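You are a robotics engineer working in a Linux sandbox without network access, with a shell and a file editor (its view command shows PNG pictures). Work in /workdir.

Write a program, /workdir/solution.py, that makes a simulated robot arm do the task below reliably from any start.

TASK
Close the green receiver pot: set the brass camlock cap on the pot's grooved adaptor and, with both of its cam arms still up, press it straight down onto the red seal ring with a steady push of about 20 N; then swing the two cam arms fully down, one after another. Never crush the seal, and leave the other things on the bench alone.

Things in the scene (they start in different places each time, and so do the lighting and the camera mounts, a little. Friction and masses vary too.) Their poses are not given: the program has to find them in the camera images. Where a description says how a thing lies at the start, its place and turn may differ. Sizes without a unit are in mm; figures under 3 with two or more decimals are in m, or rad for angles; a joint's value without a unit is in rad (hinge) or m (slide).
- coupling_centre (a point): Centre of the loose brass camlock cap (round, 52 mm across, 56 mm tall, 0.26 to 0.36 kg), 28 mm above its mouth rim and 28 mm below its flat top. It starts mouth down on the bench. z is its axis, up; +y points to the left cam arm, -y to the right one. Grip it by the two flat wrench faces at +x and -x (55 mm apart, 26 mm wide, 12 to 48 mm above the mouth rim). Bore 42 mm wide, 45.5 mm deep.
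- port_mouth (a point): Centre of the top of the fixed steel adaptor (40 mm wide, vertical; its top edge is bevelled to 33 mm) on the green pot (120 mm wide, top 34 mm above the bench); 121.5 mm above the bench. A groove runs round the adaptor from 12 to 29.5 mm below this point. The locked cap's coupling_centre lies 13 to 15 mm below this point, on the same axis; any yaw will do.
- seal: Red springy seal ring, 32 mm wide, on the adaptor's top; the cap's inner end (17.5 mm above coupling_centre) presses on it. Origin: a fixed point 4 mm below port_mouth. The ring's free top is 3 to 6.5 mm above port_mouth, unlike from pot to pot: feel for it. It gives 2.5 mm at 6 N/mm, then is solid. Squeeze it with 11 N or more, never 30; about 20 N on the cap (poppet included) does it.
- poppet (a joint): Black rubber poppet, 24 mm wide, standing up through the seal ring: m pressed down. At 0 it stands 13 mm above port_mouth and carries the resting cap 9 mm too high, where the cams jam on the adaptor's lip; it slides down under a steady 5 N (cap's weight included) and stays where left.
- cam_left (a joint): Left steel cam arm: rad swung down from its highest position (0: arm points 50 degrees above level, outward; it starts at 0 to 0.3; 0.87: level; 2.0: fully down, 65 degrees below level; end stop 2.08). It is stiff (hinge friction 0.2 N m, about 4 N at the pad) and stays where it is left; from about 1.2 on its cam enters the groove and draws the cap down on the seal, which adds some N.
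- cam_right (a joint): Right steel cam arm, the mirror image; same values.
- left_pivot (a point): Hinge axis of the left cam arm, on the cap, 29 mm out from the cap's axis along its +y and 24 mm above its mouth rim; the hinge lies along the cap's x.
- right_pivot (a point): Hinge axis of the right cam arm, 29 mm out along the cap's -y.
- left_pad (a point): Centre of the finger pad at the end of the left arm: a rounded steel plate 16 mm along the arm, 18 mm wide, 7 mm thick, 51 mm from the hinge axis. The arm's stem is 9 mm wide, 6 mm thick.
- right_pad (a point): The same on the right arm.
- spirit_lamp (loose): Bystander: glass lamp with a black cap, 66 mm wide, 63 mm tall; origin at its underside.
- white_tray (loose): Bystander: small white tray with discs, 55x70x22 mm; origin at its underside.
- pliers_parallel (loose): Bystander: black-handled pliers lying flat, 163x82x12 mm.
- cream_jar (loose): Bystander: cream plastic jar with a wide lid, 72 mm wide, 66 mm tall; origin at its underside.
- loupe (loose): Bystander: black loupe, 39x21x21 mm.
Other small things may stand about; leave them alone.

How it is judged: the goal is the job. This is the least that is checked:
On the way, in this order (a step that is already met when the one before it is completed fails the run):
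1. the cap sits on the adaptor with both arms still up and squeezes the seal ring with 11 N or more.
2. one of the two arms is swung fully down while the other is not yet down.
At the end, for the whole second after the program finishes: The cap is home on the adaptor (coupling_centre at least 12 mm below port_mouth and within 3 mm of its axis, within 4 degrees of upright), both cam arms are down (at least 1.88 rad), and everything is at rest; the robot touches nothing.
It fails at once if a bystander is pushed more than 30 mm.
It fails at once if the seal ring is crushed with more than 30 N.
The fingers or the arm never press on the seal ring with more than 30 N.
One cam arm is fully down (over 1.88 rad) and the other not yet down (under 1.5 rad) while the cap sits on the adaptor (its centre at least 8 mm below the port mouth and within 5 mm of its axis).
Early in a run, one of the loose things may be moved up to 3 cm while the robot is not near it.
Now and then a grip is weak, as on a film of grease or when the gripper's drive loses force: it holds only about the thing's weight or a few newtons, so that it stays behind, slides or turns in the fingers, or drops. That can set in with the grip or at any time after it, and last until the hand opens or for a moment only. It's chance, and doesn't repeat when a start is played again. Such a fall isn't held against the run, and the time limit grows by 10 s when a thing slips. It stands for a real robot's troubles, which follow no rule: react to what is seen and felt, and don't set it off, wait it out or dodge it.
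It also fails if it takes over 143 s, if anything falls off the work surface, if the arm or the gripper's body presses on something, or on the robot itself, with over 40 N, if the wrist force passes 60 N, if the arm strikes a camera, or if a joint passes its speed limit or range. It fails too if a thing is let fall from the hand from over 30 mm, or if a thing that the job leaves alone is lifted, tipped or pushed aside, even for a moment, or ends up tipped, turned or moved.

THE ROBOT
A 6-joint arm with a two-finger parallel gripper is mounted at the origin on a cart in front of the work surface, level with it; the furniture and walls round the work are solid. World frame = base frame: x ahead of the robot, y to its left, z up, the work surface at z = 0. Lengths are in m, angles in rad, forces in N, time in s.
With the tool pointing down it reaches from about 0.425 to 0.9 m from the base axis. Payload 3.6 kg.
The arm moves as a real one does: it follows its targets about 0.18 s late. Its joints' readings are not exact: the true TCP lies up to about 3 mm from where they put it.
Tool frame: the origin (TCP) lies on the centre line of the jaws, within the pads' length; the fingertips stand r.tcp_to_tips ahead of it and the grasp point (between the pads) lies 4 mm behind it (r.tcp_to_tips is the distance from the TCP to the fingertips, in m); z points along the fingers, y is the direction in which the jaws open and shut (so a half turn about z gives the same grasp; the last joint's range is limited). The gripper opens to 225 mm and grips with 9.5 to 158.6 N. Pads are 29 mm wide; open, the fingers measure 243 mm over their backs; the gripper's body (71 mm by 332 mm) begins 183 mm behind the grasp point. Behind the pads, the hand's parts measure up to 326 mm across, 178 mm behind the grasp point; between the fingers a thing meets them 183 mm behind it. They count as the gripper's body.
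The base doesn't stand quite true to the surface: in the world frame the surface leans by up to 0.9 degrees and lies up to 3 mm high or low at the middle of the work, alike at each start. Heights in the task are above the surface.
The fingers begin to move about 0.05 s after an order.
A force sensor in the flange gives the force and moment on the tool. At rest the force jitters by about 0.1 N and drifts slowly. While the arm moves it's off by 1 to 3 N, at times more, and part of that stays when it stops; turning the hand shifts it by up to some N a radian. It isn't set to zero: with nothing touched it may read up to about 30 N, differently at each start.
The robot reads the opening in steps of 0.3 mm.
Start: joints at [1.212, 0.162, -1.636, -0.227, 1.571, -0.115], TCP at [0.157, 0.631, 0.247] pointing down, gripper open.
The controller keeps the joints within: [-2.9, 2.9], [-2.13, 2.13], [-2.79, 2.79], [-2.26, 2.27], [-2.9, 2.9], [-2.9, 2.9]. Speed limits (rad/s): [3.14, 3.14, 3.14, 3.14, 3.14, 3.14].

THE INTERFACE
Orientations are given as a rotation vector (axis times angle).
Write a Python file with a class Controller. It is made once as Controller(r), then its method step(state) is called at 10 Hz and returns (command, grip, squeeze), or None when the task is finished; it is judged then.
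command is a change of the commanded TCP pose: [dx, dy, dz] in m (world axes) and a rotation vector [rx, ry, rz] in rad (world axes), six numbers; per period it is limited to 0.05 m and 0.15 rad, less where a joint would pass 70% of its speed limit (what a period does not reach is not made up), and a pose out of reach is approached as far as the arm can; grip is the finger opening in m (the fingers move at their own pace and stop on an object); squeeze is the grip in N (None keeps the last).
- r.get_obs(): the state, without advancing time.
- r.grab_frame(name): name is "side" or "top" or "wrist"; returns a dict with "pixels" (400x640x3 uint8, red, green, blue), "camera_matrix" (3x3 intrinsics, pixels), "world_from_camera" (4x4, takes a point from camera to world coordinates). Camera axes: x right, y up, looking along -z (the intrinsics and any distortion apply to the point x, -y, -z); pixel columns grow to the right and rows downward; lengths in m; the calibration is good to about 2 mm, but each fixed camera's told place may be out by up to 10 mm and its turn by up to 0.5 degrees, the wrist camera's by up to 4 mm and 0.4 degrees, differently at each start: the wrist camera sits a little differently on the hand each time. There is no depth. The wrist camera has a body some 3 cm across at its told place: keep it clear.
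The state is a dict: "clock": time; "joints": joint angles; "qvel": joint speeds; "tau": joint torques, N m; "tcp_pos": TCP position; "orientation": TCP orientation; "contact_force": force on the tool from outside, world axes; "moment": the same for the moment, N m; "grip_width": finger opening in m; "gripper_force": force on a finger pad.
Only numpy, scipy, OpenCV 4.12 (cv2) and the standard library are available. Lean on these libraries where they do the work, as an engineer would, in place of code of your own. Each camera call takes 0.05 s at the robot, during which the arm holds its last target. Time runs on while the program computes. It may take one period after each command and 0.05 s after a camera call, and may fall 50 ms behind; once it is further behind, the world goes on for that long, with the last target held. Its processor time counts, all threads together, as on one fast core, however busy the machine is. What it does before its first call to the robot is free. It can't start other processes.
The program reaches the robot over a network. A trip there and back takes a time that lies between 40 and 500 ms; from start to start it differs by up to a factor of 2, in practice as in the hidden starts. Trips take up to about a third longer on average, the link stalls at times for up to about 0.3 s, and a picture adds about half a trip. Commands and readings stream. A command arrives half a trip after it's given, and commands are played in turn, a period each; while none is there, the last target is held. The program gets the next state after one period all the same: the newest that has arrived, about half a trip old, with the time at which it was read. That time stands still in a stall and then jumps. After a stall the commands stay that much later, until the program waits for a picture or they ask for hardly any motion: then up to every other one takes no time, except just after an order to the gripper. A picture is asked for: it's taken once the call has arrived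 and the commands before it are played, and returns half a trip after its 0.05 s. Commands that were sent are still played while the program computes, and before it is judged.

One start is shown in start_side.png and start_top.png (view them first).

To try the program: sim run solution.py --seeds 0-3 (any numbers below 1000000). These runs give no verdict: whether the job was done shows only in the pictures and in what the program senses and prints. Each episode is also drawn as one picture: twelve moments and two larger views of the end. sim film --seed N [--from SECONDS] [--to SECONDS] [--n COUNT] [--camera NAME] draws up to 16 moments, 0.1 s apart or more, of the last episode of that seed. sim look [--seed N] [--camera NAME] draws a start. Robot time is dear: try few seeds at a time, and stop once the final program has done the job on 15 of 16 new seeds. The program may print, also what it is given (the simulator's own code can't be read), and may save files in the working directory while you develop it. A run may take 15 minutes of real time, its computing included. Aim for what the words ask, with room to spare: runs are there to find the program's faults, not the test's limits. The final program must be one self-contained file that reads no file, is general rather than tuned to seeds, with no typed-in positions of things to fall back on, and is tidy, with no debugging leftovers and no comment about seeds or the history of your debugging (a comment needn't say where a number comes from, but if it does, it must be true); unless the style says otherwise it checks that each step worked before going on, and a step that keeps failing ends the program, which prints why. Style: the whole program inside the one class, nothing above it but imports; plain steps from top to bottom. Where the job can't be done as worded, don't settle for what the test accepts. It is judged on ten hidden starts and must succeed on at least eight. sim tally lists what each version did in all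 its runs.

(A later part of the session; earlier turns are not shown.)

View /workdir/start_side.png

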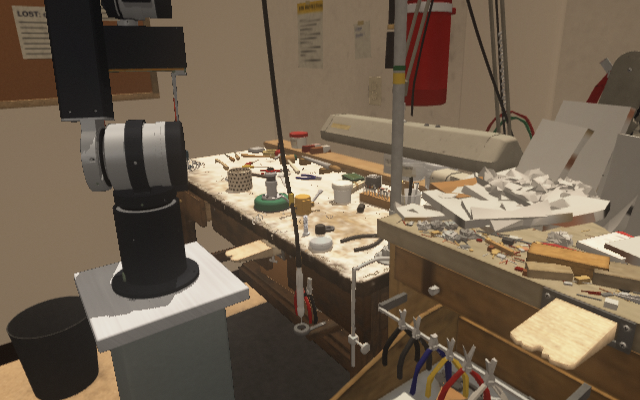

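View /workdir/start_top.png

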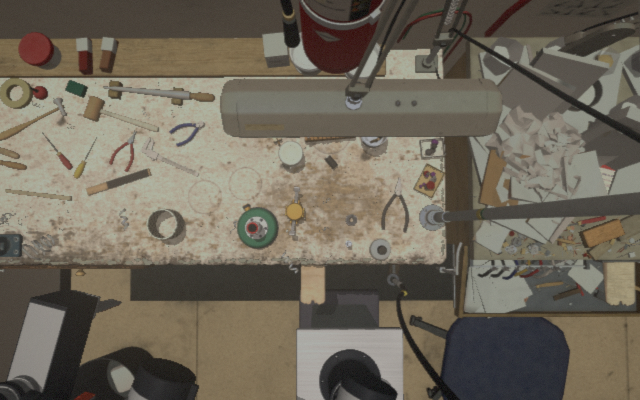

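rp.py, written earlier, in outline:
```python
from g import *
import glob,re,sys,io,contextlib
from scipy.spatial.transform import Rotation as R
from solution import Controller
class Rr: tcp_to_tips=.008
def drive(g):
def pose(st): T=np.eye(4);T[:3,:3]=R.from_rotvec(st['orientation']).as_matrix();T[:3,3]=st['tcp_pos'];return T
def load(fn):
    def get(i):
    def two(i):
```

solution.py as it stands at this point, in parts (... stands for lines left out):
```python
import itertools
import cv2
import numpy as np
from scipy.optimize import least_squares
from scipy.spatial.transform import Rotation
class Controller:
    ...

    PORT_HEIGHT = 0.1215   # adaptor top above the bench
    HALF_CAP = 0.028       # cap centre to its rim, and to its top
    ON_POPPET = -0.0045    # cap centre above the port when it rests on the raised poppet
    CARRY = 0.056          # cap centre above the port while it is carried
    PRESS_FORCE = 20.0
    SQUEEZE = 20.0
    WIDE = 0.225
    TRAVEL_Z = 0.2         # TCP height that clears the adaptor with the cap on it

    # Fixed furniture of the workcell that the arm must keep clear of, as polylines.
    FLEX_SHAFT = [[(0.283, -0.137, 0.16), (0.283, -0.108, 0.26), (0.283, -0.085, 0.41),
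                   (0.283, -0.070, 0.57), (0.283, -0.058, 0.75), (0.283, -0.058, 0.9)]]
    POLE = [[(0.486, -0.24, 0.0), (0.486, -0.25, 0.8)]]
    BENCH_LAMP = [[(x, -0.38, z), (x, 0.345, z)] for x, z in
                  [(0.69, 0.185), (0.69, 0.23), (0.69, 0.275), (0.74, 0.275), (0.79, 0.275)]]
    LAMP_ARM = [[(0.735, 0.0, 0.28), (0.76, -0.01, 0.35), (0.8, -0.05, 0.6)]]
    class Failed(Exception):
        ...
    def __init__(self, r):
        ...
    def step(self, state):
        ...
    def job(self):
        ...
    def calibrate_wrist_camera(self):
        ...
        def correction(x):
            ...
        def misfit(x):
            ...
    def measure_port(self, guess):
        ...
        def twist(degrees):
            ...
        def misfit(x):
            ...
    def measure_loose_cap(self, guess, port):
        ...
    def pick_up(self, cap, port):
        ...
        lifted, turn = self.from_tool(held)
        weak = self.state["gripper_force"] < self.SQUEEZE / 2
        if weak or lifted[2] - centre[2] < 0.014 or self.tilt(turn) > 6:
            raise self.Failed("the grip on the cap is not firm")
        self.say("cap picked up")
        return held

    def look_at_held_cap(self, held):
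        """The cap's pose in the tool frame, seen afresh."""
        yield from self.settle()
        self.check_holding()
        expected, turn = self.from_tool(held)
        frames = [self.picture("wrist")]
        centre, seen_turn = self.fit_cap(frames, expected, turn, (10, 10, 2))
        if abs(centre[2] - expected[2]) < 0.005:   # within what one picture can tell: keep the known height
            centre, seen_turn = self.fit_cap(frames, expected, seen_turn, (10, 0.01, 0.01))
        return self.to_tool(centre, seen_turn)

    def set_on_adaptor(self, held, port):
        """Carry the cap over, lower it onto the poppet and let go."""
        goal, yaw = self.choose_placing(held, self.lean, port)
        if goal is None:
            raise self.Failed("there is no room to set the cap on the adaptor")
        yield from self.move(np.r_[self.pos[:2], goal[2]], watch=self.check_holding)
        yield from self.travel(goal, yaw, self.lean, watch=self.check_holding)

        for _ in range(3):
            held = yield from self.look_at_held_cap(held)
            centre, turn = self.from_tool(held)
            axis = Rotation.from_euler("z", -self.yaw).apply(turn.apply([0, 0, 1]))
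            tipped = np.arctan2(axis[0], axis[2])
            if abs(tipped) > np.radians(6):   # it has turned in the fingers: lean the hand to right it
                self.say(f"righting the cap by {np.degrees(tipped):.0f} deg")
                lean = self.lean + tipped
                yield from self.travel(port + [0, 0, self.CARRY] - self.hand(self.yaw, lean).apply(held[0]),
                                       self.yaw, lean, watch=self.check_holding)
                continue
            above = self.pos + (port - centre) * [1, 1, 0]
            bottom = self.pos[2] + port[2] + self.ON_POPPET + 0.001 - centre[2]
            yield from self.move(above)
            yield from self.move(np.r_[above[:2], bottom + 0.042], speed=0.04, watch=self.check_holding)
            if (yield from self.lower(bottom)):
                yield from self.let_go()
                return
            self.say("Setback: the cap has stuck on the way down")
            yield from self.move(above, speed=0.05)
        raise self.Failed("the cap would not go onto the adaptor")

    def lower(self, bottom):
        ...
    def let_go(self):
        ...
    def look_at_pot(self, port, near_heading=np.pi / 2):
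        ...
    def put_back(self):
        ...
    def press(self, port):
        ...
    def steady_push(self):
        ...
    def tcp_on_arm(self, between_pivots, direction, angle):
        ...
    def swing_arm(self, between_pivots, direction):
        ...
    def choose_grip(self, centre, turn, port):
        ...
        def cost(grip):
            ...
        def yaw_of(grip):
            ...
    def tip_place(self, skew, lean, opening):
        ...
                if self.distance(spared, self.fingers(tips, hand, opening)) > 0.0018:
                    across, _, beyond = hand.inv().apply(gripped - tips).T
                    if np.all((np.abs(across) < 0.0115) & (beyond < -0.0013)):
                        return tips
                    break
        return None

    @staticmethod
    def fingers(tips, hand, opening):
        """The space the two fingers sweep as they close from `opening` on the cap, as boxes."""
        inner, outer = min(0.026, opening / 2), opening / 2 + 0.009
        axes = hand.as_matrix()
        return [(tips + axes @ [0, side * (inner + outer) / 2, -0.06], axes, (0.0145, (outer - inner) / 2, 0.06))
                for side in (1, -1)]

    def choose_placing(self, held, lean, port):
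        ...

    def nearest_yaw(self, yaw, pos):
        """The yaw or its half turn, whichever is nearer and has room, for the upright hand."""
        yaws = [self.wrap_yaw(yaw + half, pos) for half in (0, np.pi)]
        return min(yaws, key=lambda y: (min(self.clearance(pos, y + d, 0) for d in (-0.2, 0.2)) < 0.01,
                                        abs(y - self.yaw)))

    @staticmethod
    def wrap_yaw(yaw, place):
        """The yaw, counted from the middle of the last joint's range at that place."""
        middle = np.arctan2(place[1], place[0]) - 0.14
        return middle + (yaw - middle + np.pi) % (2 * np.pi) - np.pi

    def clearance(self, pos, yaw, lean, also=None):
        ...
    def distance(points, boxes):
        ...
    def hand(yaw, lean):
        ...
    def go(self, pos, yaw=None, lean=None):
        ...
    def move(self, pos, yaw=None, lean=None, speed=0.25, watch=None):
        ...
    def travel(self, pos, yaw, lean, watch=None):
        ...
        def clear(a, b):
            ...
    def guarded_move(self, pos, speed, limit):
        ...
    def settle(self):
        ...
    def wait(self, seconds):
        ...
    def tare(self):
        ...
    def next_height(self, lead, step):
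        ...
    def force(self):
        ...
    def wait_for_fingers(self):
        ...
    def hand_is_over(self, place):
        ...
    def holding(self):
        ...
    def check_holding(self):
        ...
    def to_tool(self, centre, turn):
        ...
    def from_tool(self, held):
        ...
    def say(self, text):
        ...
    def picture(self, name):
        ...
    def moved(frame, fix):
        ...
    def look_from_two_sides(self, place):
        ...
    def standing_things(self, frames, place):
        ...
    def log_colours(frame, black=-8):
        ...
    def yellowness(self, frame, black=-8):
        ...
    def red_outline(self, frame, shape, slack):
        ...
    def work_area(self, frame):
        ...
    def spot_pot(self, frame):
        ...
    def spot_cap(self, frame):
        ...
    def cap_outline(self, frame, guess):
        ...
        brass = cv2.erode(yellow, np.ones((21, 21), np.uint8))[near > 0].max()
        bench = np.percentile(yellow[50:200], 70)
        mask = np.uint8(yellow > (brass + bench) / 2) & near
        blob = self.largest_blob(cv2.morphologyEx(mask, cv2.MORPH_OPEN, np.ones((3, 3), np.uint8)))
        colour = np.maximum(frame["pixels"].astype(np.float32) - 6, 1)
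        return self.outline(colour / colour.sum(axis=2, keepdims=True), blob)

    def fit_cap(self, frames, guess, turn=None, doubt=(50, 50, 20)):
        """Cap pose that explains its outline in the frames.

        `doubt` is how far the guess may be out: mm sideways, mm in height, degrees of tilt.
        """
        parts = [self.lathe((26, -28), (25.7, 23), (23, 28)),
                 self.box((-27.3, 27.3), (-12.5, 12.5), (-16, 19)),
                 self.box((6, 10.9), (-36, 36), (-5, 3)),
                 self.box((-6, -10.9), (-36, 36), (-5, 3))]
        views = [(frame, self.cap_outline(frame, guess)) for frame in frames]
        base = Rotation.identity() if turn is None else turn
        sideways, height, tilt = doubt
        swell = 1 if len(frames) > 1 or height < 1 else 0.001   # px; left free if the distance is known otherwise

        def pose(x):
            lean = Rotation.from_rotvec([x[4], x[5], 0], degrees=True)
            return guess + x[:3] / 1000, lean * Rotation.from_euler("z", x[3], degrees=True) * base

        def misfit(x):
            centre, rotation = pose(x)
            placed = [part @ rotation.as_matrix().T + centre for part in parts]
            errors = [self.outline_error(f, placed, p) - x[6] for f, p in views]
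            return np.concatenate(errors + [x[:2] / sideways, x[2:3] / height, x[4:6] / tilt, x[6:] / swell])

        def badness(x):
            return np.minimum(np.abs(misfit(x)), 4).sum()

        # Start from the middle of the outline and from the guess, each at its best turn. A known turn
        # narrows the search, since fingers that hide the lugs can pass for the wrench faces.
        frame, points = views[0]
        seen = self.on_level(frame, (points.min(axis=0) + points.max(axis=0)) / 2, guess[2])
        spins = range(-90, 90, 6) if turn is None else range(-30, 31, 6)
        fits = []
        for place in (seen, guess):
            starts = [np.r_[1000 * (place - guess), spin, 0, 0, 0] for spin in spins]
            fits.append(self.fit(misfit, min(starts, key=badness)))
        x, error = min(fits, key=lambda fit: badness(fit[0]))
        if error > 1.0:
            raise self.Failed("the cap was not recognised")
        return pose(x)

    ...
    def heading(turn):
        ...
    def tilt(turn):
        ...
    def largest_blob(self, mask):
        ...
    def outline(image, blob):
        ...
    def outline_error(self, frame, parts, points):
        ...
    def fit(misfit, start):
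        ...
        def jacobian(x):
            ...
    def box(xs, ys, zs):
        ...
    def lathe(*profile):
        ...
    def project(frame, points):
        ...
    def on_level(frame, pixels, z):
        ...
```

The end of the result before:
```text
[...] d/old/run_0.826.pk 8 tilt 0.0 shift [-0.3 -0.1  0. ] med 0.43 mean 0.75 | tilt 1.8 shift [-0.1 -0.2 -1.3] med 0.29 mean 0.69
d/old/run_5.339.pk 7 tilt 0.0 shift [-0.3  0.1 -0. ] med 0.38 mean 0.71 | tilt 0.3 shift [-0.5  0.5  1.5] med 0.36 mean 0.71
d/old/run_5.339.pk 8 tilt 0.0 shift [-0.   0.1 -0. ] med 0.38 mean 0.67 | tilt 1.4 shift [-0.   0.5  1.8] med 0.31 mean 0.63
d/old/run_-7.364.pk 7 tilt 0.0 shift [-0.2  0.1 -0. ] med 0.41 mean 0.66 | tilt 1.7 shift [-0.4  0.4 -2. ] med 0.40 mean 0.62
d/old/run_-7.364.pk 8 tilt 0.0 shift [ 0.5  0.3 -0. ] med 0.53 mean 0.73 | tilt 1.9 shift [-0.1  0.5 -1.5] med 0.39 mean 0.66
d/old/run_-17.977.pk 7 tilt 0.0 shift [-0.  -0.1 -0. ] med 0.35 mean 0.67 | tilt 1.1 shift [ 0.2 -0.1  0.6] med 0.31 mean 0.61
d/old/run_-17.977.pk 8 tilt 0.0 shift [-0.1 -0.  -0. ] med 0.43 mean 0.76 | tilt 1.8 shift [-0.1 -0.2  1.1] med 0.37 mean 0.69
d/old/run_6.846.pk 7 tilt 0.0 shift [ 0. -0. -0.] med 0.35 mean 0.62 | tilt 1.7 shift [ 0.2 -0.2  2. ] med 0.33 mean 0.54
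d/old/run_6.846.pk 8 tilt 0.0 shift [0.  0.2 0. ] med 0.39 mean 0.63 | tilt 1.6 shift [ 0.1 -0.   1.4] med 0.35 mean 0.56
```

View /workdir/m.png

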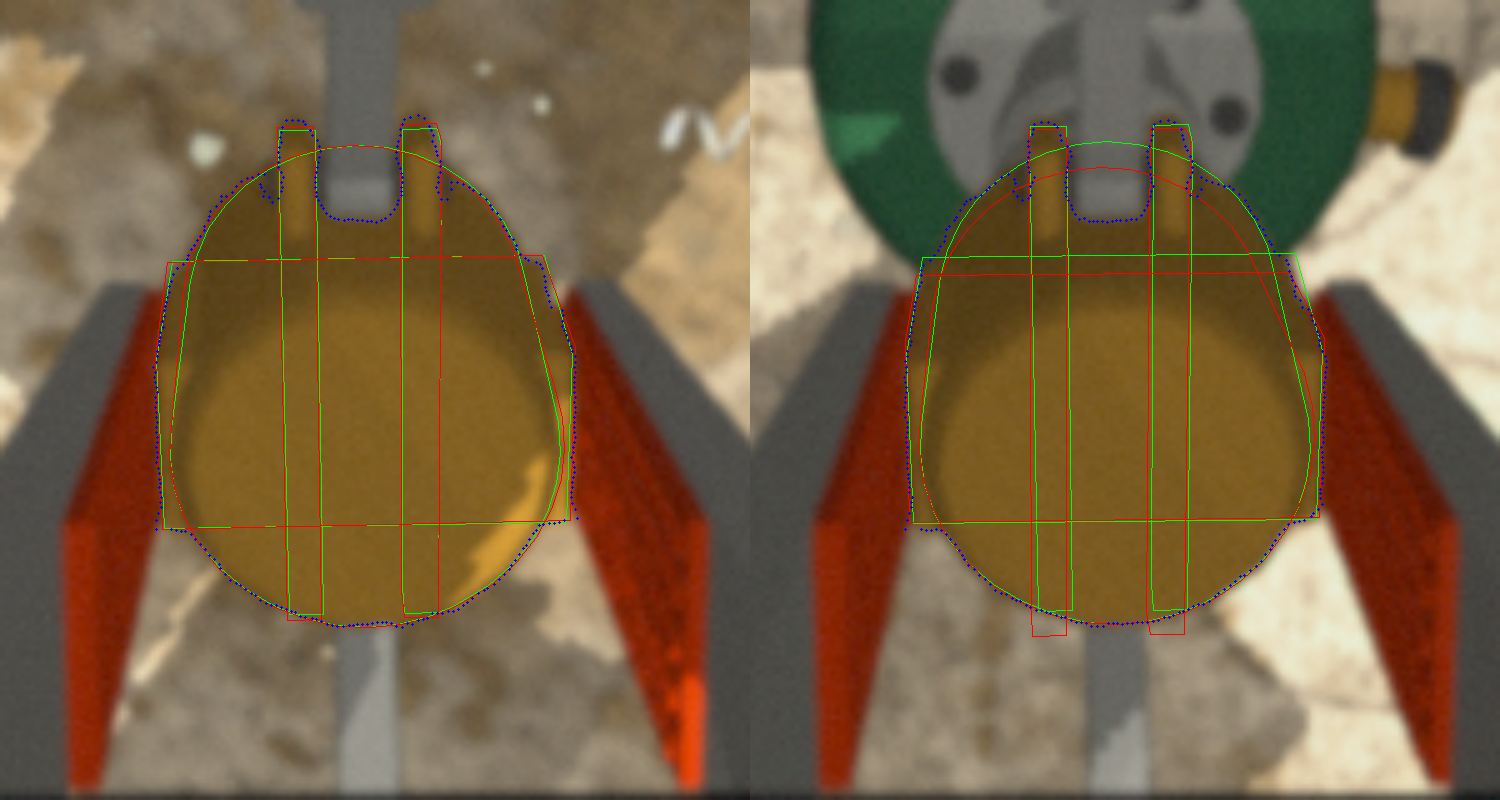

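```bash
cd /workdir && cp solution.py sol_v_prev.py && cat > e9.py <<'E'
exec(open('ed.py').read())
between("    def look_at_held_cap","    def set_on_adaptor",'''    def look_at_held_cap(self, held):
        """The cap's pose in the tool frame, seen afresh.

        One picture tells height and tilt poorly, so they are kept unless the cap has plainly slipped.
        """
        yield from self.settle()
        self.check_holding()
        expected, turn = self.from_tool(held)
        frames = [self.picture("wrist")]
        firm, firm_error = self.match_cap(frames, expected, turn, (10, 0.01, 0.01))
        slipped, slipped_error = self.match_cap(frames, expected, turn, (10, 10, 2))
        if min(firm_error, slipped_error) > self.WORST_MATCH:
            raise self.Failed("the cap in the fingers was not recognised")
        is_firm = np.linalg.norm(firm[0] - expected) < 0.002 and firm_error < slipped_error + 0.2
        return self.to_tool(*(firm if is_firm else slipped))

''')
between("    def fit_cap","        `doubt` is how",'''    def fit_cap(self, frames, guess, turn=None, doubt=(50, 50, 20)):
        """The cap's pose in the frames; fails if its outline does not match."""
        pose, error = self.match_cap(frames, guess, turn, doubt)
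        if error > self.WORST_MATCH:
            raise self.Failed("the cap was not recognised")
        return pose

    def match_cap(self, frames, guess, turn, doubt):
        """The cap pose that best explains its outline in the frames, and the mean misfit in pixels.

''')
rep("return np.minimum(np.abs(misfit(x)), 4).sum()","return np.minimum(np.abs(misfit(x)), 4).mean()")
between("""        fits = []
""","""    @staticmethod
    def heading""","""        fits = []
        for place in (seen, guess):
            starts = [np.r_[1000 * (place - guess), spin, 0, 0, 0] for spin in spins]
            fits.append(self.fit(misfit, min(starts, key=badness))[0])
        best = min(fits, key=badness)
        return pose(best), badness(best)

""")
rep("""    WIDE = 0.225
""","""    WIDE = 0.225
    WORST_MATCH = 1.7      # px of mean misfit at which an outline still counts as the cap's
""")
save()
E
python3 e9.py; python3 -m pyflakes solution.py
cat > t4.py <<'E'
from rp import *
from multiprocessing import Pool
def one(fn):
    o=io.StringIO()
    with contextlib.redirect_stdout(io.StringIO()):
        c,get,fr,said,port=load(fn)
        errs=[];m=c.match_cap
        def mm(*a): r=m(*a);errs.append(r[1]);return r
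        c.match_cap=mm
        cen,turn=drive(c.measure_loose_cap(c.spot_cap(fr[1]),port))
    cen,turn=c.fit_cap([get(6)],cen,turn,(20,.01,.01));held=None
    for i in range(9,len(fr)):
        if abs(fr[i]['st']['grip_width']-.1)<.004 and fr[i]['name']=='wrist': c.fit_cap([get(i)],port+[0,0,c.ON_POPPET])
    print(fn,'misfits',np.round(errs,2),file=o)
    c.settle=lambda:iter(());c.check_holding=lambda:0
    for i in (7,8):
        if i>=len(fr) or fr[i]['st']['grip_width']>.063: continue
        f=get(i);c.picture=lambda n:f
        if held is None: held=c.to_tool(cen+[0,0,.02],turn)
        e,tn=c.from_tool(held);jaw=c.turn.apply([0,1,0]);s=''
        for dz,da in ((0,0),(0,7),(0,-7),(0,12),(0,-12),(.005,0),(.01,0),(.015,0)):
            Rj=R.from_rotvec(jaw*np.radians(da));pv=e+[0,0,.012]
            try:
                a,b=c.from_tool(drive(c.look_at_held_cap(c.to_tool(pv+Rj.apply(e-pv)+[0,0,dz],Rj*tn))))
                s+='| %4.1f %4.1f %3.0f '%(np.linalg.norm((a-e)[:2])*1000,(a-e)[2]*1000,c.tilt(b))
            except c.Failed: s+='|    failed     '
        print('  ',i,s,file=o)
    return o.getvalue()
print('true slip:  none, 7deg, -7, 12, -12, 5mm, 10mm, 15mm ; shown: error in xy, z, tilt')
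with Pool(4) as p: print(''.join(p.map(one,sys.argv[1:])))
E
OMP_NUM_THREADS=1 python3 t4.py d/run_*.pk d/old2/*.pk d/old/run_0.826.pk d/old/run_5.339.pk d/old/run_-7.364.pk d/old/run_-17*.pk d/old/run_6.846.pk
```

```text
true slip:  none, 7deg, -7, 12, -12, 5mm, 10mm, 15mm ; shown: error in xy, z, tilt
d/run_-14.732.pk misfits [0.48 0.35]
   7 |  0.1  0.0   0 |  1.0  3.3   1 |  1.0  3.4   1 |  1.0  3.4   1 |  3.6 17.4  12 |  1.4  5.0   0 |  1.0  3.4   1 |  1.0  3.4   1 
d/run_-3.740.pk misfits [0.61 0.81 0.65 0.32]
   7 |  0.3  0.0   0 |  1.8  3.4   3 |  0.8  0.1   7 |  1.8  3.4   4 |  2.0  0.3  12 |  1.8  3.2   2 |  1.8  3.3   3 |  1.8  3.3   3 
   8 |  0.8  0.0   0 |  1.0  3.0   8 |  0.6  0.1   7 |  1.1  3.2   8 |  1.5  0.3  12 |  1.1  3.0   8 |  1.2  3.2   8 |  1.2  3.2   8 
d/run_-7.820.pk misfits [0.37 0.38 0.4  0.32]
   7 |  0.6  0.0   0 |  0.7  0.4   1 |  0.8  0.7   2 |  0.7  0.5   1 |  0.9  0.3  12 |  1.8  5.0   0 |  0.7  0.4   2 |  0.7  0.3   2 
   8 |  0.7  0.0   0 |  0.9  0.3   1 |  1.1  1.5   2 |  2.8 -11.1   5 |  0.5  0.3  12 |  1.8  5.0   0 |  1.0  1.3   2 |  1.0  1.3   2 
d/run_-7.897.pk misfits [0.45 0.57 0.4  0.4 ]
   7 |  0.4  0.0   0 |  1.3  3.4   2 |  1.4  3.6   2 |  1.3  3.4   2 |  1.4  3.6   2 |  1.8  5.0   0 |  1.3  3.4   2 |  1.3  3.4   2 
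   8 |  0.3  0.0   0 |  1.1  3.1   3 |  1.1  3.3   3 |  1.1  3.2   3 |  1.1  3.2   3 |  1.8  5.0   0 |  1.1  3.2   3 |  1.1  3.1   3 
d/run_17.435.pk misfits [0.56 0.73 0.42 0.37]
   7 |  0.6  0.0   0 |  0.4 -1.7   2 |  1.5  0.1   7 |  0.4 -1.7   2 |  0.3 -0.2   4 |  1.4  5.0   0 |  0.4 -2.0   2 |  0.4 -0.3   4 
   8 |  0.6  0.0   0 |  1.1 -2.0   3 |  1.1 -2.0   3 |  1.1 -2.0   3 |  1.1 -2.0   3 |  1.4  5.0   0 |  1.1 -2.1   3 |  1.1 -2.1   3 
d/run_2.193.pk misfits [0.79 0.39 0.38 0.38]
   7 |  0.8  0.0   0 |  0.5 -3.3   2 |  0.3  0.1   7 |  0.5 -3.4   2 |  0.5 -3.5   2 |  0.4 -3.0   1 |  0.4 -3.0   1 |  0.4 -3.0   1 
   8 |  0.8  0.0   0 |  0.9 -4.5   1 |  0.4  0.1   7 |  0.9 -4.6   2 |  1.0 -4.7   2 |  0.9 -4.4   1 |  0.9 -4.4   1 |  0.9 -4.4   1 
d/run_7.547.pk misfits [0.94 0.36 0.42 0.42]
   7 |  0.4  0.0   0 |  1.8  0.1   7 |  1.0  0.7   3 |  1.2  0.9   4 |  1.0  0.7   3 |  0.8  5.0   0 |  1.2 10.0   0 |  1.5 15.0   0 
   8 |  0.3  0.0   0 |  2.1  0.1   7 |  0.8  3.5   2 |  1.3  4.7   5 |  0.8  3.5   2 |  0.6  5.0   0 |  1.0 10.0   0 |  1.4 15.0   0 
d/old2/run_-3.482.pk misfits [0.74 0.82 0.4  0.35]
   7 |  0.7 -0.0   0 |  0.6  0.1   7 |  0.6 -0.3   1 |  0.6 -0.3   1 |  0.6 -0.2   1 |  0.6 -0.2   1 |  0.6 -0.3   0 |  0.6 -0.2   1 
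   8 |  0.7 -0.0   0 |  0.8  0.1   7 |  0.5 -0.5   1 |  1.7  0.3  12 |  0.5 -0.5   1 |  0.5 -0.5   1 |  0.5 -0.5   1 |  0.5 -0.5   1 
d/old2/run_-7.897.pk misfits [0.47 0.55 0.42 0.39]
   7 |  0.3  0.0   0 |  1.2  3.1   2 |  1.2  3.2   2 |  1.2  3.1   2 |  1.2  3.1   2 |  1.8  5.0   0 |  1.2  3.1   2 |  1.2  3.1   2 
   8 |  0.3  0.0   0 |  1.0  2.8   3 |  1.0  2.8   3 |  1.0  2.8   3 |  1.0  2.8   3 |  1.8  5.0   0 |  1.0  2.8   3 |  1.0  2.8   3 
d/old2/run_5.980.pk misfits [1.04 0.6  0.4  0.34]
   7 |  0.4  0.0   0 |  0.1  0.9   1 |  0.1  1.0   1 |  0.1  0.9   1 |  0.1  1.0   1 |  1.0  5.0   0 |  0.1  1.0   1 |  0.1  1.0   1 
   8 |  0.4  0.0   0 |  0.2  0.6   0 |  0.2  0.6   0 |  0.2  0.6   0 |  0.2  0.6   0 |  1.1  5.0   0 |  0.2  0.6   0 |  0.2  0.6   0 
d/old2/run_7.547.pk misfits [1.01 0.37]
   7 |  0.4  0.0   0 |  1.9  0.1   7 |  1.1  1.3   2 |  1.3  1.4   4 |  0.2  1.5   1 |  0.7  5.0   0 |  1.1 10.0   0 |  1.4 15.0   0 
   8 |  0.3  0.0   0 |  2.2  0.1   7 |  0.6  2.7   2 |  3.2  0.3  12 |  1.5  4.2   6 |  0.4  5.0   0 |  0.8 10.0   0 |  1.2 15.0   0 
d/old/run_0.826.pk misfits [0.84 0.59 0.42 0.35]
   7 |  0.2  0.0   0 |  0.4 -2.4   2 |  0.5 -2.6   2 |  0.4 -2.4   2 |  0.4 -2.5   2 |  1.6  5.0   0 |  0.4 -2.4   2 |  0.4 -2.5   2 
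   8 |  0.3  0.0   0 |  0.2 -1.2   2 |  0.2 -1.3   2 |  0.2 -1.2   2 |  0.2 -1.3   2 |  1.6  5.0   0 |  0.2 -1.3   2 |  0.2 -1.3   2 
d/old/run_5.339.pk misfits [0.65 0.61 0.4  0.37]
   7 |  0.3 -0.0   0 |  0.7  1.6   0 |  0.7  1.5   0 |  0.7  1.6   0 |  0.7  1.5   0 |  1.7  5.0   0 |  0.7  1.5   0 |  0.7  1.5   0 
   8 |  0.1 -0.0   0 |  0.6  2.0   2 |  0.5  1.9   1 |  0.6  2.0   2 |  0.5  1.9   1 |  1.4  5.0   0 |  0.5  1.9   1 |  0.5  1.9   1 
d/old/run_-7.364.pk misfits [0.72 0.34 0.44 0.45]
   7 |  0.2 -0.0   0 |  0.6 -2.4   2 |  0.5 -2.0   2 |  0.6 -2.3   2 |  0.6 -2.3   2 |  0.8  5.0   0 |  1.8 10.0   0 |  0.5 -2.0   2 
   8 |  0.6 -0.0   0 |  0.5 -1.5   2 |  0.6 -1.3   2 |  0.5 -1.5   2 |  0.5 -1.4   2 |  1.6  5.0   0 |  0.5 -1.5   2 |  0.5 -1.5   2 
d/old/run_-17.977.pk misfits [0.33 0.57 0.44 0.38]
   7 |  0.1 -0.0   0 |  0.2  0.6   1 |  0.2  0.7   1 |  0.2  0.6   1 |  0.2  0.7   1 |  1.5  5.0   0 |  0.2  0.6   1 |  0.2  0.6   1 
   8 |  0.1 -0.0   0 |  0.3  1.1   2 |  0.3  1.1   2 |  0.3  1.1   2 |  0.3  1.1   2 |  1.5  5.0   0 |  0.3  1.1   2 |  0.3  1.1   2 
d/old/run_6.846.pk misfits [0.51 0.51 0.45 0.42]
   7 |  0.0 -0.0   0 |  0.3  2.0   2 |  1.5  0.1   7 |  0.3  2.0   2 |  0.4  2.3   2 |  1.0  5.0   0 |  0.3  2.0   2 |  0.3  2.0   2 
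   8 |  0.2  0.0   0 |  0.1  1.4   2 |  1.5  0.1   7 |  0.1  1.4   2 |  0.1  1.4   2 |  0.8  5.0   0 |  1.8 10.0   0 |  0.1  1.4   2
```

```bash
cd /workdir && awk 'length>120{print "LONG "FNR}' solution.py; md5sum solution.py; sim run solution.py --seeds 400-403 > h1.txt 2>&1; cut -c1-140 h1.txt | grep -v 'found at\|printed\|drawn\|picked'
```

```text
9bedb17a143ef44f5b08ca5572858392  solution.py
seed 400: ran (86.03 s, 0.5 s of it while the program computed)
  peaks (forces smoothed over 0.04 s; joint_speed as a share of its limit): {'wrist_N': 22.31, 'joint_speed': 0.42}
      12.7 s  grip: 0 deg off the wrench faces, hand leaning 0 deg
      40.5 s  cap seen [ -1.2   0.6 -10.6] mm from the port, tilted 1.0 deg
      59.5 s  pressed with 18.9 N, cap top 11.3 mm above the port
      69.7 s  arm swung to 2.13 rad, pushing back with 4.3 N
      80.5 s  arm swung to 2.10 rad, pushing back with 9.3 N
      83.9 s  cap seen [  0.1   0.2 -16.5] mm from the port, tilted 0.8 deg
      83.9 s  cap locked
seed 401: ran (86.79 s, 0.38 s of it while the program computed)
  peaks (forces smoothed over 0.04 s; joint_speed as a share of its limit): {'wrist_N': 21.38, 'joint_speed': 0.43}
      12.2 s  grip: 0 deg off the wrench faces, hand leaning 20 deg
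      41.3 s  cap seen [-0.8  0.3 -8. ] mm from the port, tilted 0.9 deg
      60.3 s  pressed with 18.5 N, cap top 11.9 mm above the port
      70.5 s  arm swung to 2.12 rad, pushing back with 5.4 N
      81.4 s  arm swung to 2.13 rad, pushing back with 6.0 N
      84.7 s  cap seen [ -0.3  -0.6 -16.5] mm from the port, tilted 1.1 deg
      84.7 s  cap locked
seed 402: ran (80.2 s, 0.42 s of it while the program computed)
  peaks (forces smoothed over 0.04 s; joint_speed as a share of its limit): {'wrist_N': 22.98, 'joint_speed': 0.37}
      12.0 s  grip: 0 deg off the wrench faces, hand leaning 0 deg
      38.8 s  cap seen [-0.5  0.2 -7.3] mm from the port, tilted 0.1 deg
      53.9 s  pressed with 19.7 N, cap top 11.5 mm above the port
      64.1 s  arm swung to 2.12 rad, pushing back with 4.7 N
      74.8 s  arm swung to 2.11 rad, pushing back with 6.7 N
      78.2 s  cap seen [  0.1  -0.2 -15.9] mm from the port, tilted 0.7 deg
      78.2 s  cap locked
seed 403: ran (86.88 s, 0.42 s of it while the program computed)
  peaks (forces smoothed over 0.04 s; joint_speed as a share of its limit): {'wrist_N': 21.61, 'joint_speed': 0.37}
      12.3 s  grip: 0 deg off the wrench faces, hand leaning 0 deg
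      41.4 s  cap seen [-0.4  0.4 -7.9] mm from the port, tilted 1.0 deg
      60.3 s  pressed with 18.9 N, cap top 10.8 mm above the port
      70.8 s  arm swung to 2.12 rad, pushing back with 5.3 N
      81.6 s  arm swung to 2.13 rad, pushing back with 6.8 N
      84.8 s  cap seen [  0.   -0.4 -15. ] mm from the port, tilted 1.0 deg
      84.8 s  cap locked
4 run
```

```bash
cd /workdir && sim run solution.py --seeds 404-407 > h2.txt 2>&1; cut -c1-140 h2.txt | grep -v 'found at\|printed\|drawn\|picked'
```

```text
seed 404: ran (91.37 s, 0.4 s of it while the program computed)
  peaks (forces smoothed over 0.04 s; joint_speed as a share of its limit): {'wrist_N': 22.18, 'joint_speed': 0.37}
      13.4 s  grip: 0 deg off the wrench faces, hand leaning 0 deg
      43.5 s  cap seen [ 0.1  0.5 -9.5] mm from the port, tilted 0.9 deg
      64.0 s  pressed with 19.5 N, cap top 10.9 mm above the port
      74.5 s  arm swung to 2.13 rad, pushing back with 5.6 N
      85.6 s  arm swung to 2.12 rad, pushing back with 6.1 N
      89.0 s  cap seen [  0.3   0.5 -15.7] mm from the port, tilted 1.3 deg
      89.0 s  cap locked
seed 405: ran (87.33 s, 0.6 s of it while the program computed)
  peaks (forces smoothed over 0.04 s; joint_speed as a share of its limit): {'wrist_N': 20.57, 'joint_speed': 0.44}
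      12.6 s  grip: -10 deg off the wrench faces, hand leaning 15 deg
      27.4 s  righting the cap by 17 deg
      44.5 s  cap seen [ 0.8  0.4 -5.5] mm from the port, tilted 2.4 deg
      60.6 s  pressed with 17.5 N, cap top 11.5 mm above the port
      71.0 s  arm swung to 2.13 rad, pushing back with 5.3 N
      81.9 s  arm swung to 2.13 rad, pushing back with 5.4 N
      85.1 s  cap seen [ -0.4   0.2 -16.3] mm from the port, tilted 0.3 deg
      85.1 s  cap locked
seed 406: ran (91.57 s, 0.42 s of it while the program computed)
  peaks (forces smoothed over 0.04 s; joint_speed as a share of its limit): {'wrist_N': 20.45, 'joint_speed': 0.41}
      13.6 s  grip: 0 deg off the wrench faces, hand leaning 0 deg
      46.1 s  cap seen [ -1.1   0.4 -10.4] mm from the port, tilted 1.5 deg
      64.0 s  pressed with 17.2 N, cap top 11.2 mm above the port
      74.6 s  arm swung to 2.13 rad, pushing back with 5.6 N
      85.8 s  arm swung to 2.12 rad, pushing back with 8.0 N
      89.1 s  cap seen [ -0.3   0.2 -17.3] mm from the port, tilted 0.9 deg
      89.1 s  cap locked
seed 407: ran (90.23 s, 0.38 s of it while the program computed)
  peaks (forces smoothed over 0.04 s; joint_speed as a share of its limit): {'wrist_N': 21.08, 'joint_speed': 0.4}
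      13.5 s  grip: 0 deg off the wrench faces, hand leaning 0 deg
      44.6 s  cap seen [-0.9  0.8 -7.7] mm from the port, tilted 1.2 deg
      61.5 s  pressed with 18.0 N, cap top 11.3 mm above the port
      73.4 s  arm swung to 2.12 rad, pushing back with 5.6 N
      84.4 s  arm swung to 2.13 rad, pushing back with 7.3 N
      87.9 s  cap seen [ -0.5  -0.6 -16.7] mm from the port, tilted 0.7 deg
      87.9 s  cap locked
4 run
```

```bash
cd /workdir && sim run solution.py --seeds 408-411 > h3.txt 2>&1; cut -c1-140 h3.txt | grep -v 'found at\|printed\|drawn\|picked'
```

```text
seed 408: ran (82.52 s, 0.42 s of it while the program computed)
  peaks (forces smoothed over 0.04 s; joint_speed as a share of its limit): {'wrist_N': 22.69, 'joint_speed': 0.19}
      12.6 s  grip: 90 deg off the wrench faces, hand leaning 0 deg
      40.1 s  cap seen [-0.5 -0.4 -7.8] mm from the port, tilted 0.6 deg
      55.9 s  pressed with 19.4 N, cap top 12.1 mm above the port
      66.2 s  arm swung to 2.12 rad, pushing back with 5.8 N
      77.1 s  arm swung to 2.13 rad, pushing back with 5.6 N
      80.2 s  cap seen [ -0.4  -0.8 -16.2] mm from the port, tilted 0.9 deg
      80.2 s  cap locked
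seed 409: ran (104.55 s, 0.71 s of it while the program computed)
  peaks (forces smoothed over 0.04 s; joint_speed as a share of its limit): {'wrist_N': 20.31, 'joint_speed': 0.38}
      11.7 s  grip: 0 deg off the wrench faces, hand leaning 0 deg
      21.3 s  Setback: the grip on the cap is not firm
      31.5 s  grip: 0 deg off the wrench faces, hand leaning 0 deg
      59.7 s  cap seen [ 0.5 -1.1 -7.2] mm from the port, tilted 0.7 deg
      75.1 s  pressed with 17.4 N, cap top 11.7 mm above the port
      88.4 s  arm swung to 2.13 rad, pushing back with 5.4 N
      99.2 s  arm swung to 2.13 rad, pushing back with 6.7 N
     102.5 s  cap seen [ -0.1  -0.5 -15.9] mm from the port, tilted 0.8 deg
     102.5 s  cap locked
seed 410: ran (91.57 s, 0.47 s of it while the program computed)
  peaks (forces smoothed over 0.04 s; joint_speed as a share of its limit): {'wrist_N': 21.19, 'joint_speed': 0.37}
      12.8 s  grip: 0 deg off the wrench faces, hand leaning 0 deg
      42.8 s  cap seen [  1.5  -0.5 -11.4] mm from the port, tilted 0.7 deg
      62.6 s  pressed with 18.0 N, cap top 11.7 mm above the port
      73.1 s  arm swung to 2.12 rad, pushing back with 5.7 N
      85.8 s  arm swung to 2.11 rad, pushing back with 17.6 N
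      89.2 s  cap seen [  1.1  -0.1 -17.3] mm from the port, tilted 0.8 deg
      89.2 s  cap locked
seed 411: ran (121.11 s, 0.97 s of it while the program computed)
  peaks (forces smoothed over 0.04 s; joint_speed as a share of its limit): {'wrist_N': 22.05, 'joint_speed': 0.45}
      14.0 s  grip: 0 deg off the wrench faces, hand leaning 5 deg
      25.4 s  Setback: the grip on the cap is not firm
      39.7 s  grip: 0 deg off the wrench faces, hand leaning 10 deg
      72.2 s  cap seen [ -1.5   1.2 -10.2] mm from the port, tilted 0.3 deg
      92.8 s  pressed with 18.8 N, cap top 12.2 mm above the port
     103.7 s  arm swung to 2.12 rad, pushing back with 5.6 N
     115.1 s  arm swung to 2.12 rad, pushing back with 7.9 N
     118.5 s  cap seen [ -0.4   0.2 -16.3] mm from the port, tilted 0.5 deg
     118.5 s  cap locked
4 run
```

```bash
cd /workdir && sim run solution.py --seeds 412-415 > h4.txt 2>&1; cut -c1-140 h4.txt | grep -v 'found at\|printed\|drawn\|picked'; sim film --seed 409 --from 19.6 --to 22.4 --n 8 --camera wrist;  sim film --seed 411 --from 23.4 --to 26.6 --n 8 --camera wrist; sim film --seed 405 --from 22 --to 30 --n 8 --camera wrist
```

```text
seed 412: ran (86.13 s, 0.68 s of it while the program computed)
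  peaks (forces smoothed over 0.04 s; joint_speed as a share of its limit): {'wrist_N': 20.84, 'joint_speed': 0.48}
      12.1 s  grip: 0 deg off the wrench faces, hand leaning 10 deg
      26.8 s  righting the cap by 10 deg
      43.8 s  cap seen [-1.   0.3 -8.1] mm from the port, tilted 1.0 deg
      59.4 s  pressed with 17.8 N, cap top 11.7 mm above the port
      69.8 s  arm swung to 2.13 rad, pushing back with 5.3 N
      80.7 s  arm swung to 2.12 rad, pushing back with 5.1 N
      84.0 s  cap seen [ -0.6  -0.4 -16.6] mm from the port, tilted 1.0 deg
      84.0 s  cap locked
seed 413: ran (94.26 s, 0.56 s of it while the program computed)
  peaks (forces smoothed over 0.04 s; joint_speed as a share of its limit): {'wrist_N': 24.03, 'joint_speed': 0.32}
      14.6 s  grip: 90 deg off the wrench faces, hand leaning 20 deg
      48.2 s  cap seen [-1.2  0.5 -9.9] mm from the port, tilted 0.8 deg
      65.7 s  pressed with 20.5 N, cap top 11.6 mm above the port
      76.8 s  arm swung to 2.13 rad, pushing back with 5.4 N
      88.3 s  arm swung to 2.12 rad, pushing back with 6.3 N
      91.8 s  cap seen [ -0.5  -0.5 -16.7] mm from the port, tilted 1.1 deg
      91.8 s  cap locked
seed 414: ran (80.88 s, 0.5 s of it while the program computed)
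  peaks (forces smoothed over 0.04 s; joint_speed as a share of its limit): {'wrist_N': 21.22, 'joint_speed': 0.31}
      12.0 s  grip: 90 deg off the wrench faces, hand leaning 0 deg
      38.2 s  cap seen [-0.3  0.5 -9. ] mm from the port, tilted 1.7 deg
      53.9 s  pressed with 18.0 N, cap top 11.0 mm above the port
      64.1 s  arm swung to 2.12 rad, pushing back with 5.7 N
      75.1 s  arm swung to 2.11 rad, pushing back with 9.9 N
      78.6 s  cap seen [ -0.3   0.5 -16.9] mm from the port, tilted 0.5 deg
      78.6 s  cap locked
seed 415: ran (87.52 s, 0.51 s of it while the program computed)
  peaks (forces smoothed over 0.04 s; joint_speed as a share of its limit): {'wrist_N': 22.49, 'joint_speed': 0.18}
      13.2 s  grip: -80 deg off the wrench faces, hand leaning 0 deg
      42.7 s  cap seen [-0.4 -0.1 -8.6] mm from the port, tilted 0.7 deg
      59.9 s  pressed with 19.1 N, cap top 10.9 mm above the port
      70.6 s  arm swung to 2.13 rad, pushing back with 5.7 N
      81.9 s  arm swung to 2.10 rad, pushing back with 10.2 N
      85.2 s  cap seen [  0.1   0.4 -16.1] mm from the port, tilted 0.6 deg
      85.2 s  cap locked
4 run
picture: /workdir/pics/part_10_409.png
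picture: /workdir/pics/part_11_411.png
picture: /workdir/pics/part_12_405.png
```

```bash
cd /workdir && python3 - <<'E'
import cv2,glob,numpy as np
T=[]
for s in range(400,416):
    im=cv2.imread(glob.glob(f'pics/film_*_{s}.png')[0]);w=im[675:,:600]
    t=cv2.resize(w[130:310,200:420],None,fx=1.8,fy=1.8);cv2.putText(t,str(s),(5,22),0,.8,(0,255,255),2);T.append(t)
cv2.imwrite('m.png',np.vstack([np.hstack(T[i:i+4]) for i in range(0,16,4)]))
P=[cv2.imread(f'pics/{n}.png') for n in ('part_10_409','part_11_411','part_12_405')]
rows=[np.hstack([p[300*(i//3)+60:300*(i//3)+240,400*(i%3)+110:400*(i%3)+310] for i in range(8)]) for p in P]
cv2.imwrite('m2.png',np.vstack(rows))
E
for s in 405 411 413; do sim film --seed $s --n 2 --camera top; done; sim tally | tail -30
```

View /workdir/m.png

View /workdir/m2.png

```text
picture: /workdir/pics/part_13_405.png
picture: /workdir/pics/part_14_411.png
picture: /workdir/pics/part_15_413.png
versions 1-11: 21 runs
version 12, dbg.py: 2 runs, on seeds 16,35; peak wrist force 23 N, highest fall 1 mm, largest shift of a thing to be left alone 0 mm
version 13, solution.py: 4 runs, on seeds 100-103; peak wrist force 22 N, highest fall 2 mm, largest shift of a thing to be left alone 0 mm
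version 14, solution.py: 12 runs, on seeds 104-115; peak wrist force 36 N, highest fall 4 mm, largest shift of a thing to be left alone 0 mm
version 15, dbg.py: 1 runs, on seeds 114; peak wrist force 33 N, highest fall 0 mm, largest shift of a thing to be left alone 0 mm
version 16, dbg.py: 2 runs, on seeds 113-114; peak wrist force 22 N, highest fall 2 mm, largest shift of a thing to be left alone 0 mm
version 17, solution.py: 16 runs, on seeds 200-215; peak wrist force 61 N, highest fall 8 mm, largest shift of a thing to be left alone 0 mm
version 18, dbg.py: 1 runs, on seeds 206; peak wrist force 22 N, highest fall 0 mm, largest shift of a thing to be left alone 0 mm
version 19, dbg.py: 1 runs, on seeds 214; peak wrist force 5 N, highest fall 0 mm, largest shift of a thing to be left alone 0 mm
version 20, t_pb.py: 1 runs, on seeds 214; peak wrist force 22 N, highest fall 1 mm, largest shift of a thing to be left alone 0 mm
version 21, solution.py: 16 runs, on seeds 300-315; peak wrist force 36 N, highest fall 2 mm, largest shift of a thing to be left alone 0 mm
version 22, dbg.py: 1 runs, on seeds 313; peak wrist force 21 N, highest fall 0 mm, largest shift of a thing to be left alone 0 mm
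version 23, solution.py as it stands: 16 runs, on seeds 400-415; peak wrist force 24 N, highest fall 2 mm, largest shift of a thing to be left alone 0 mm
```

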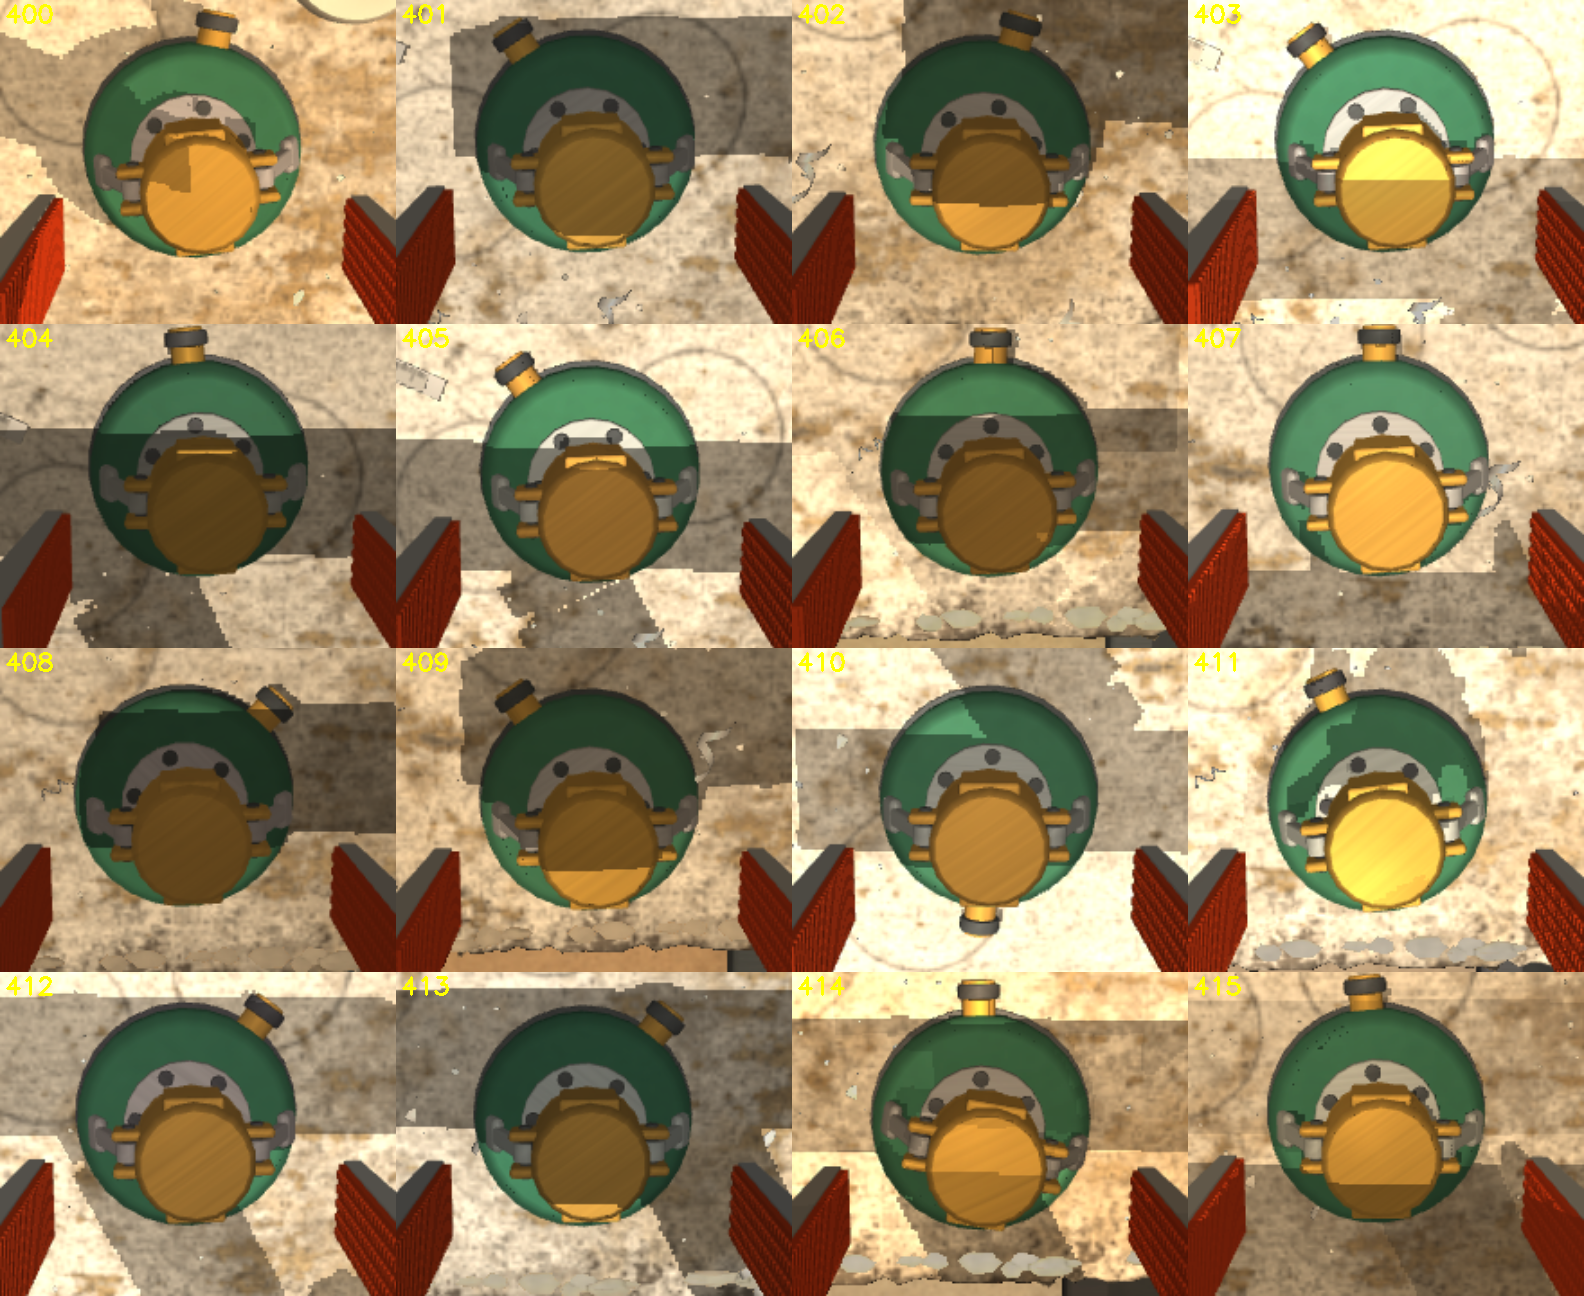

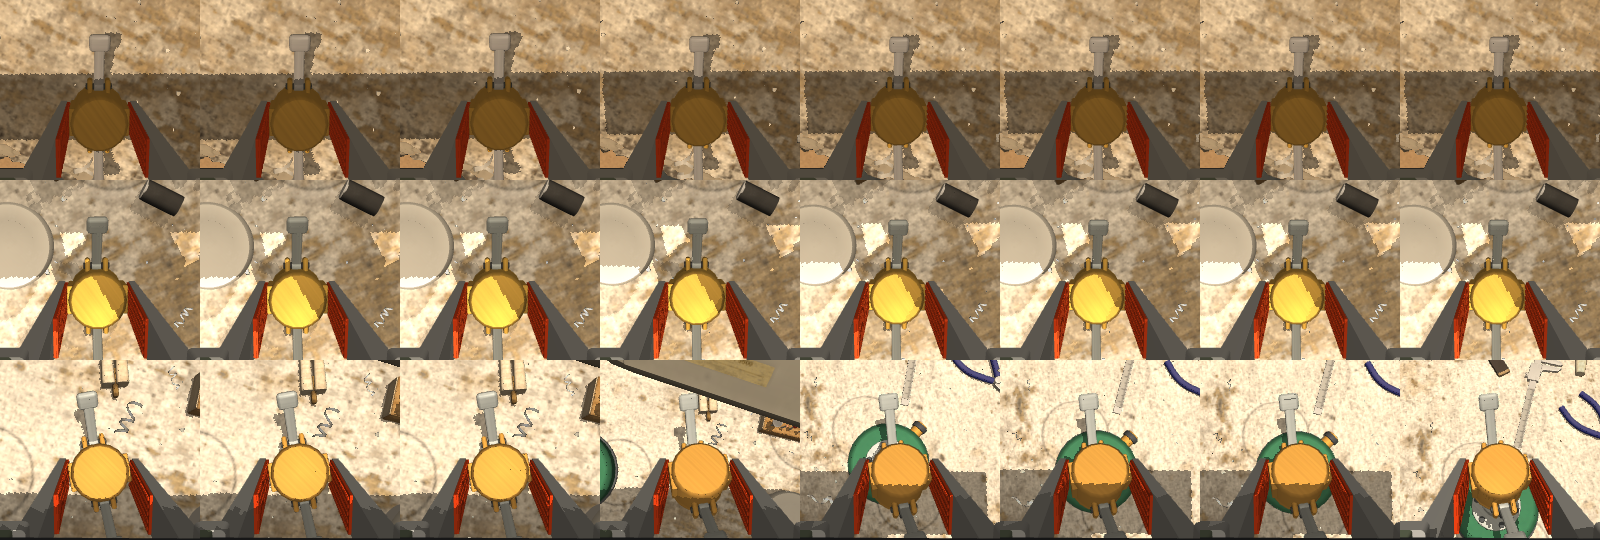

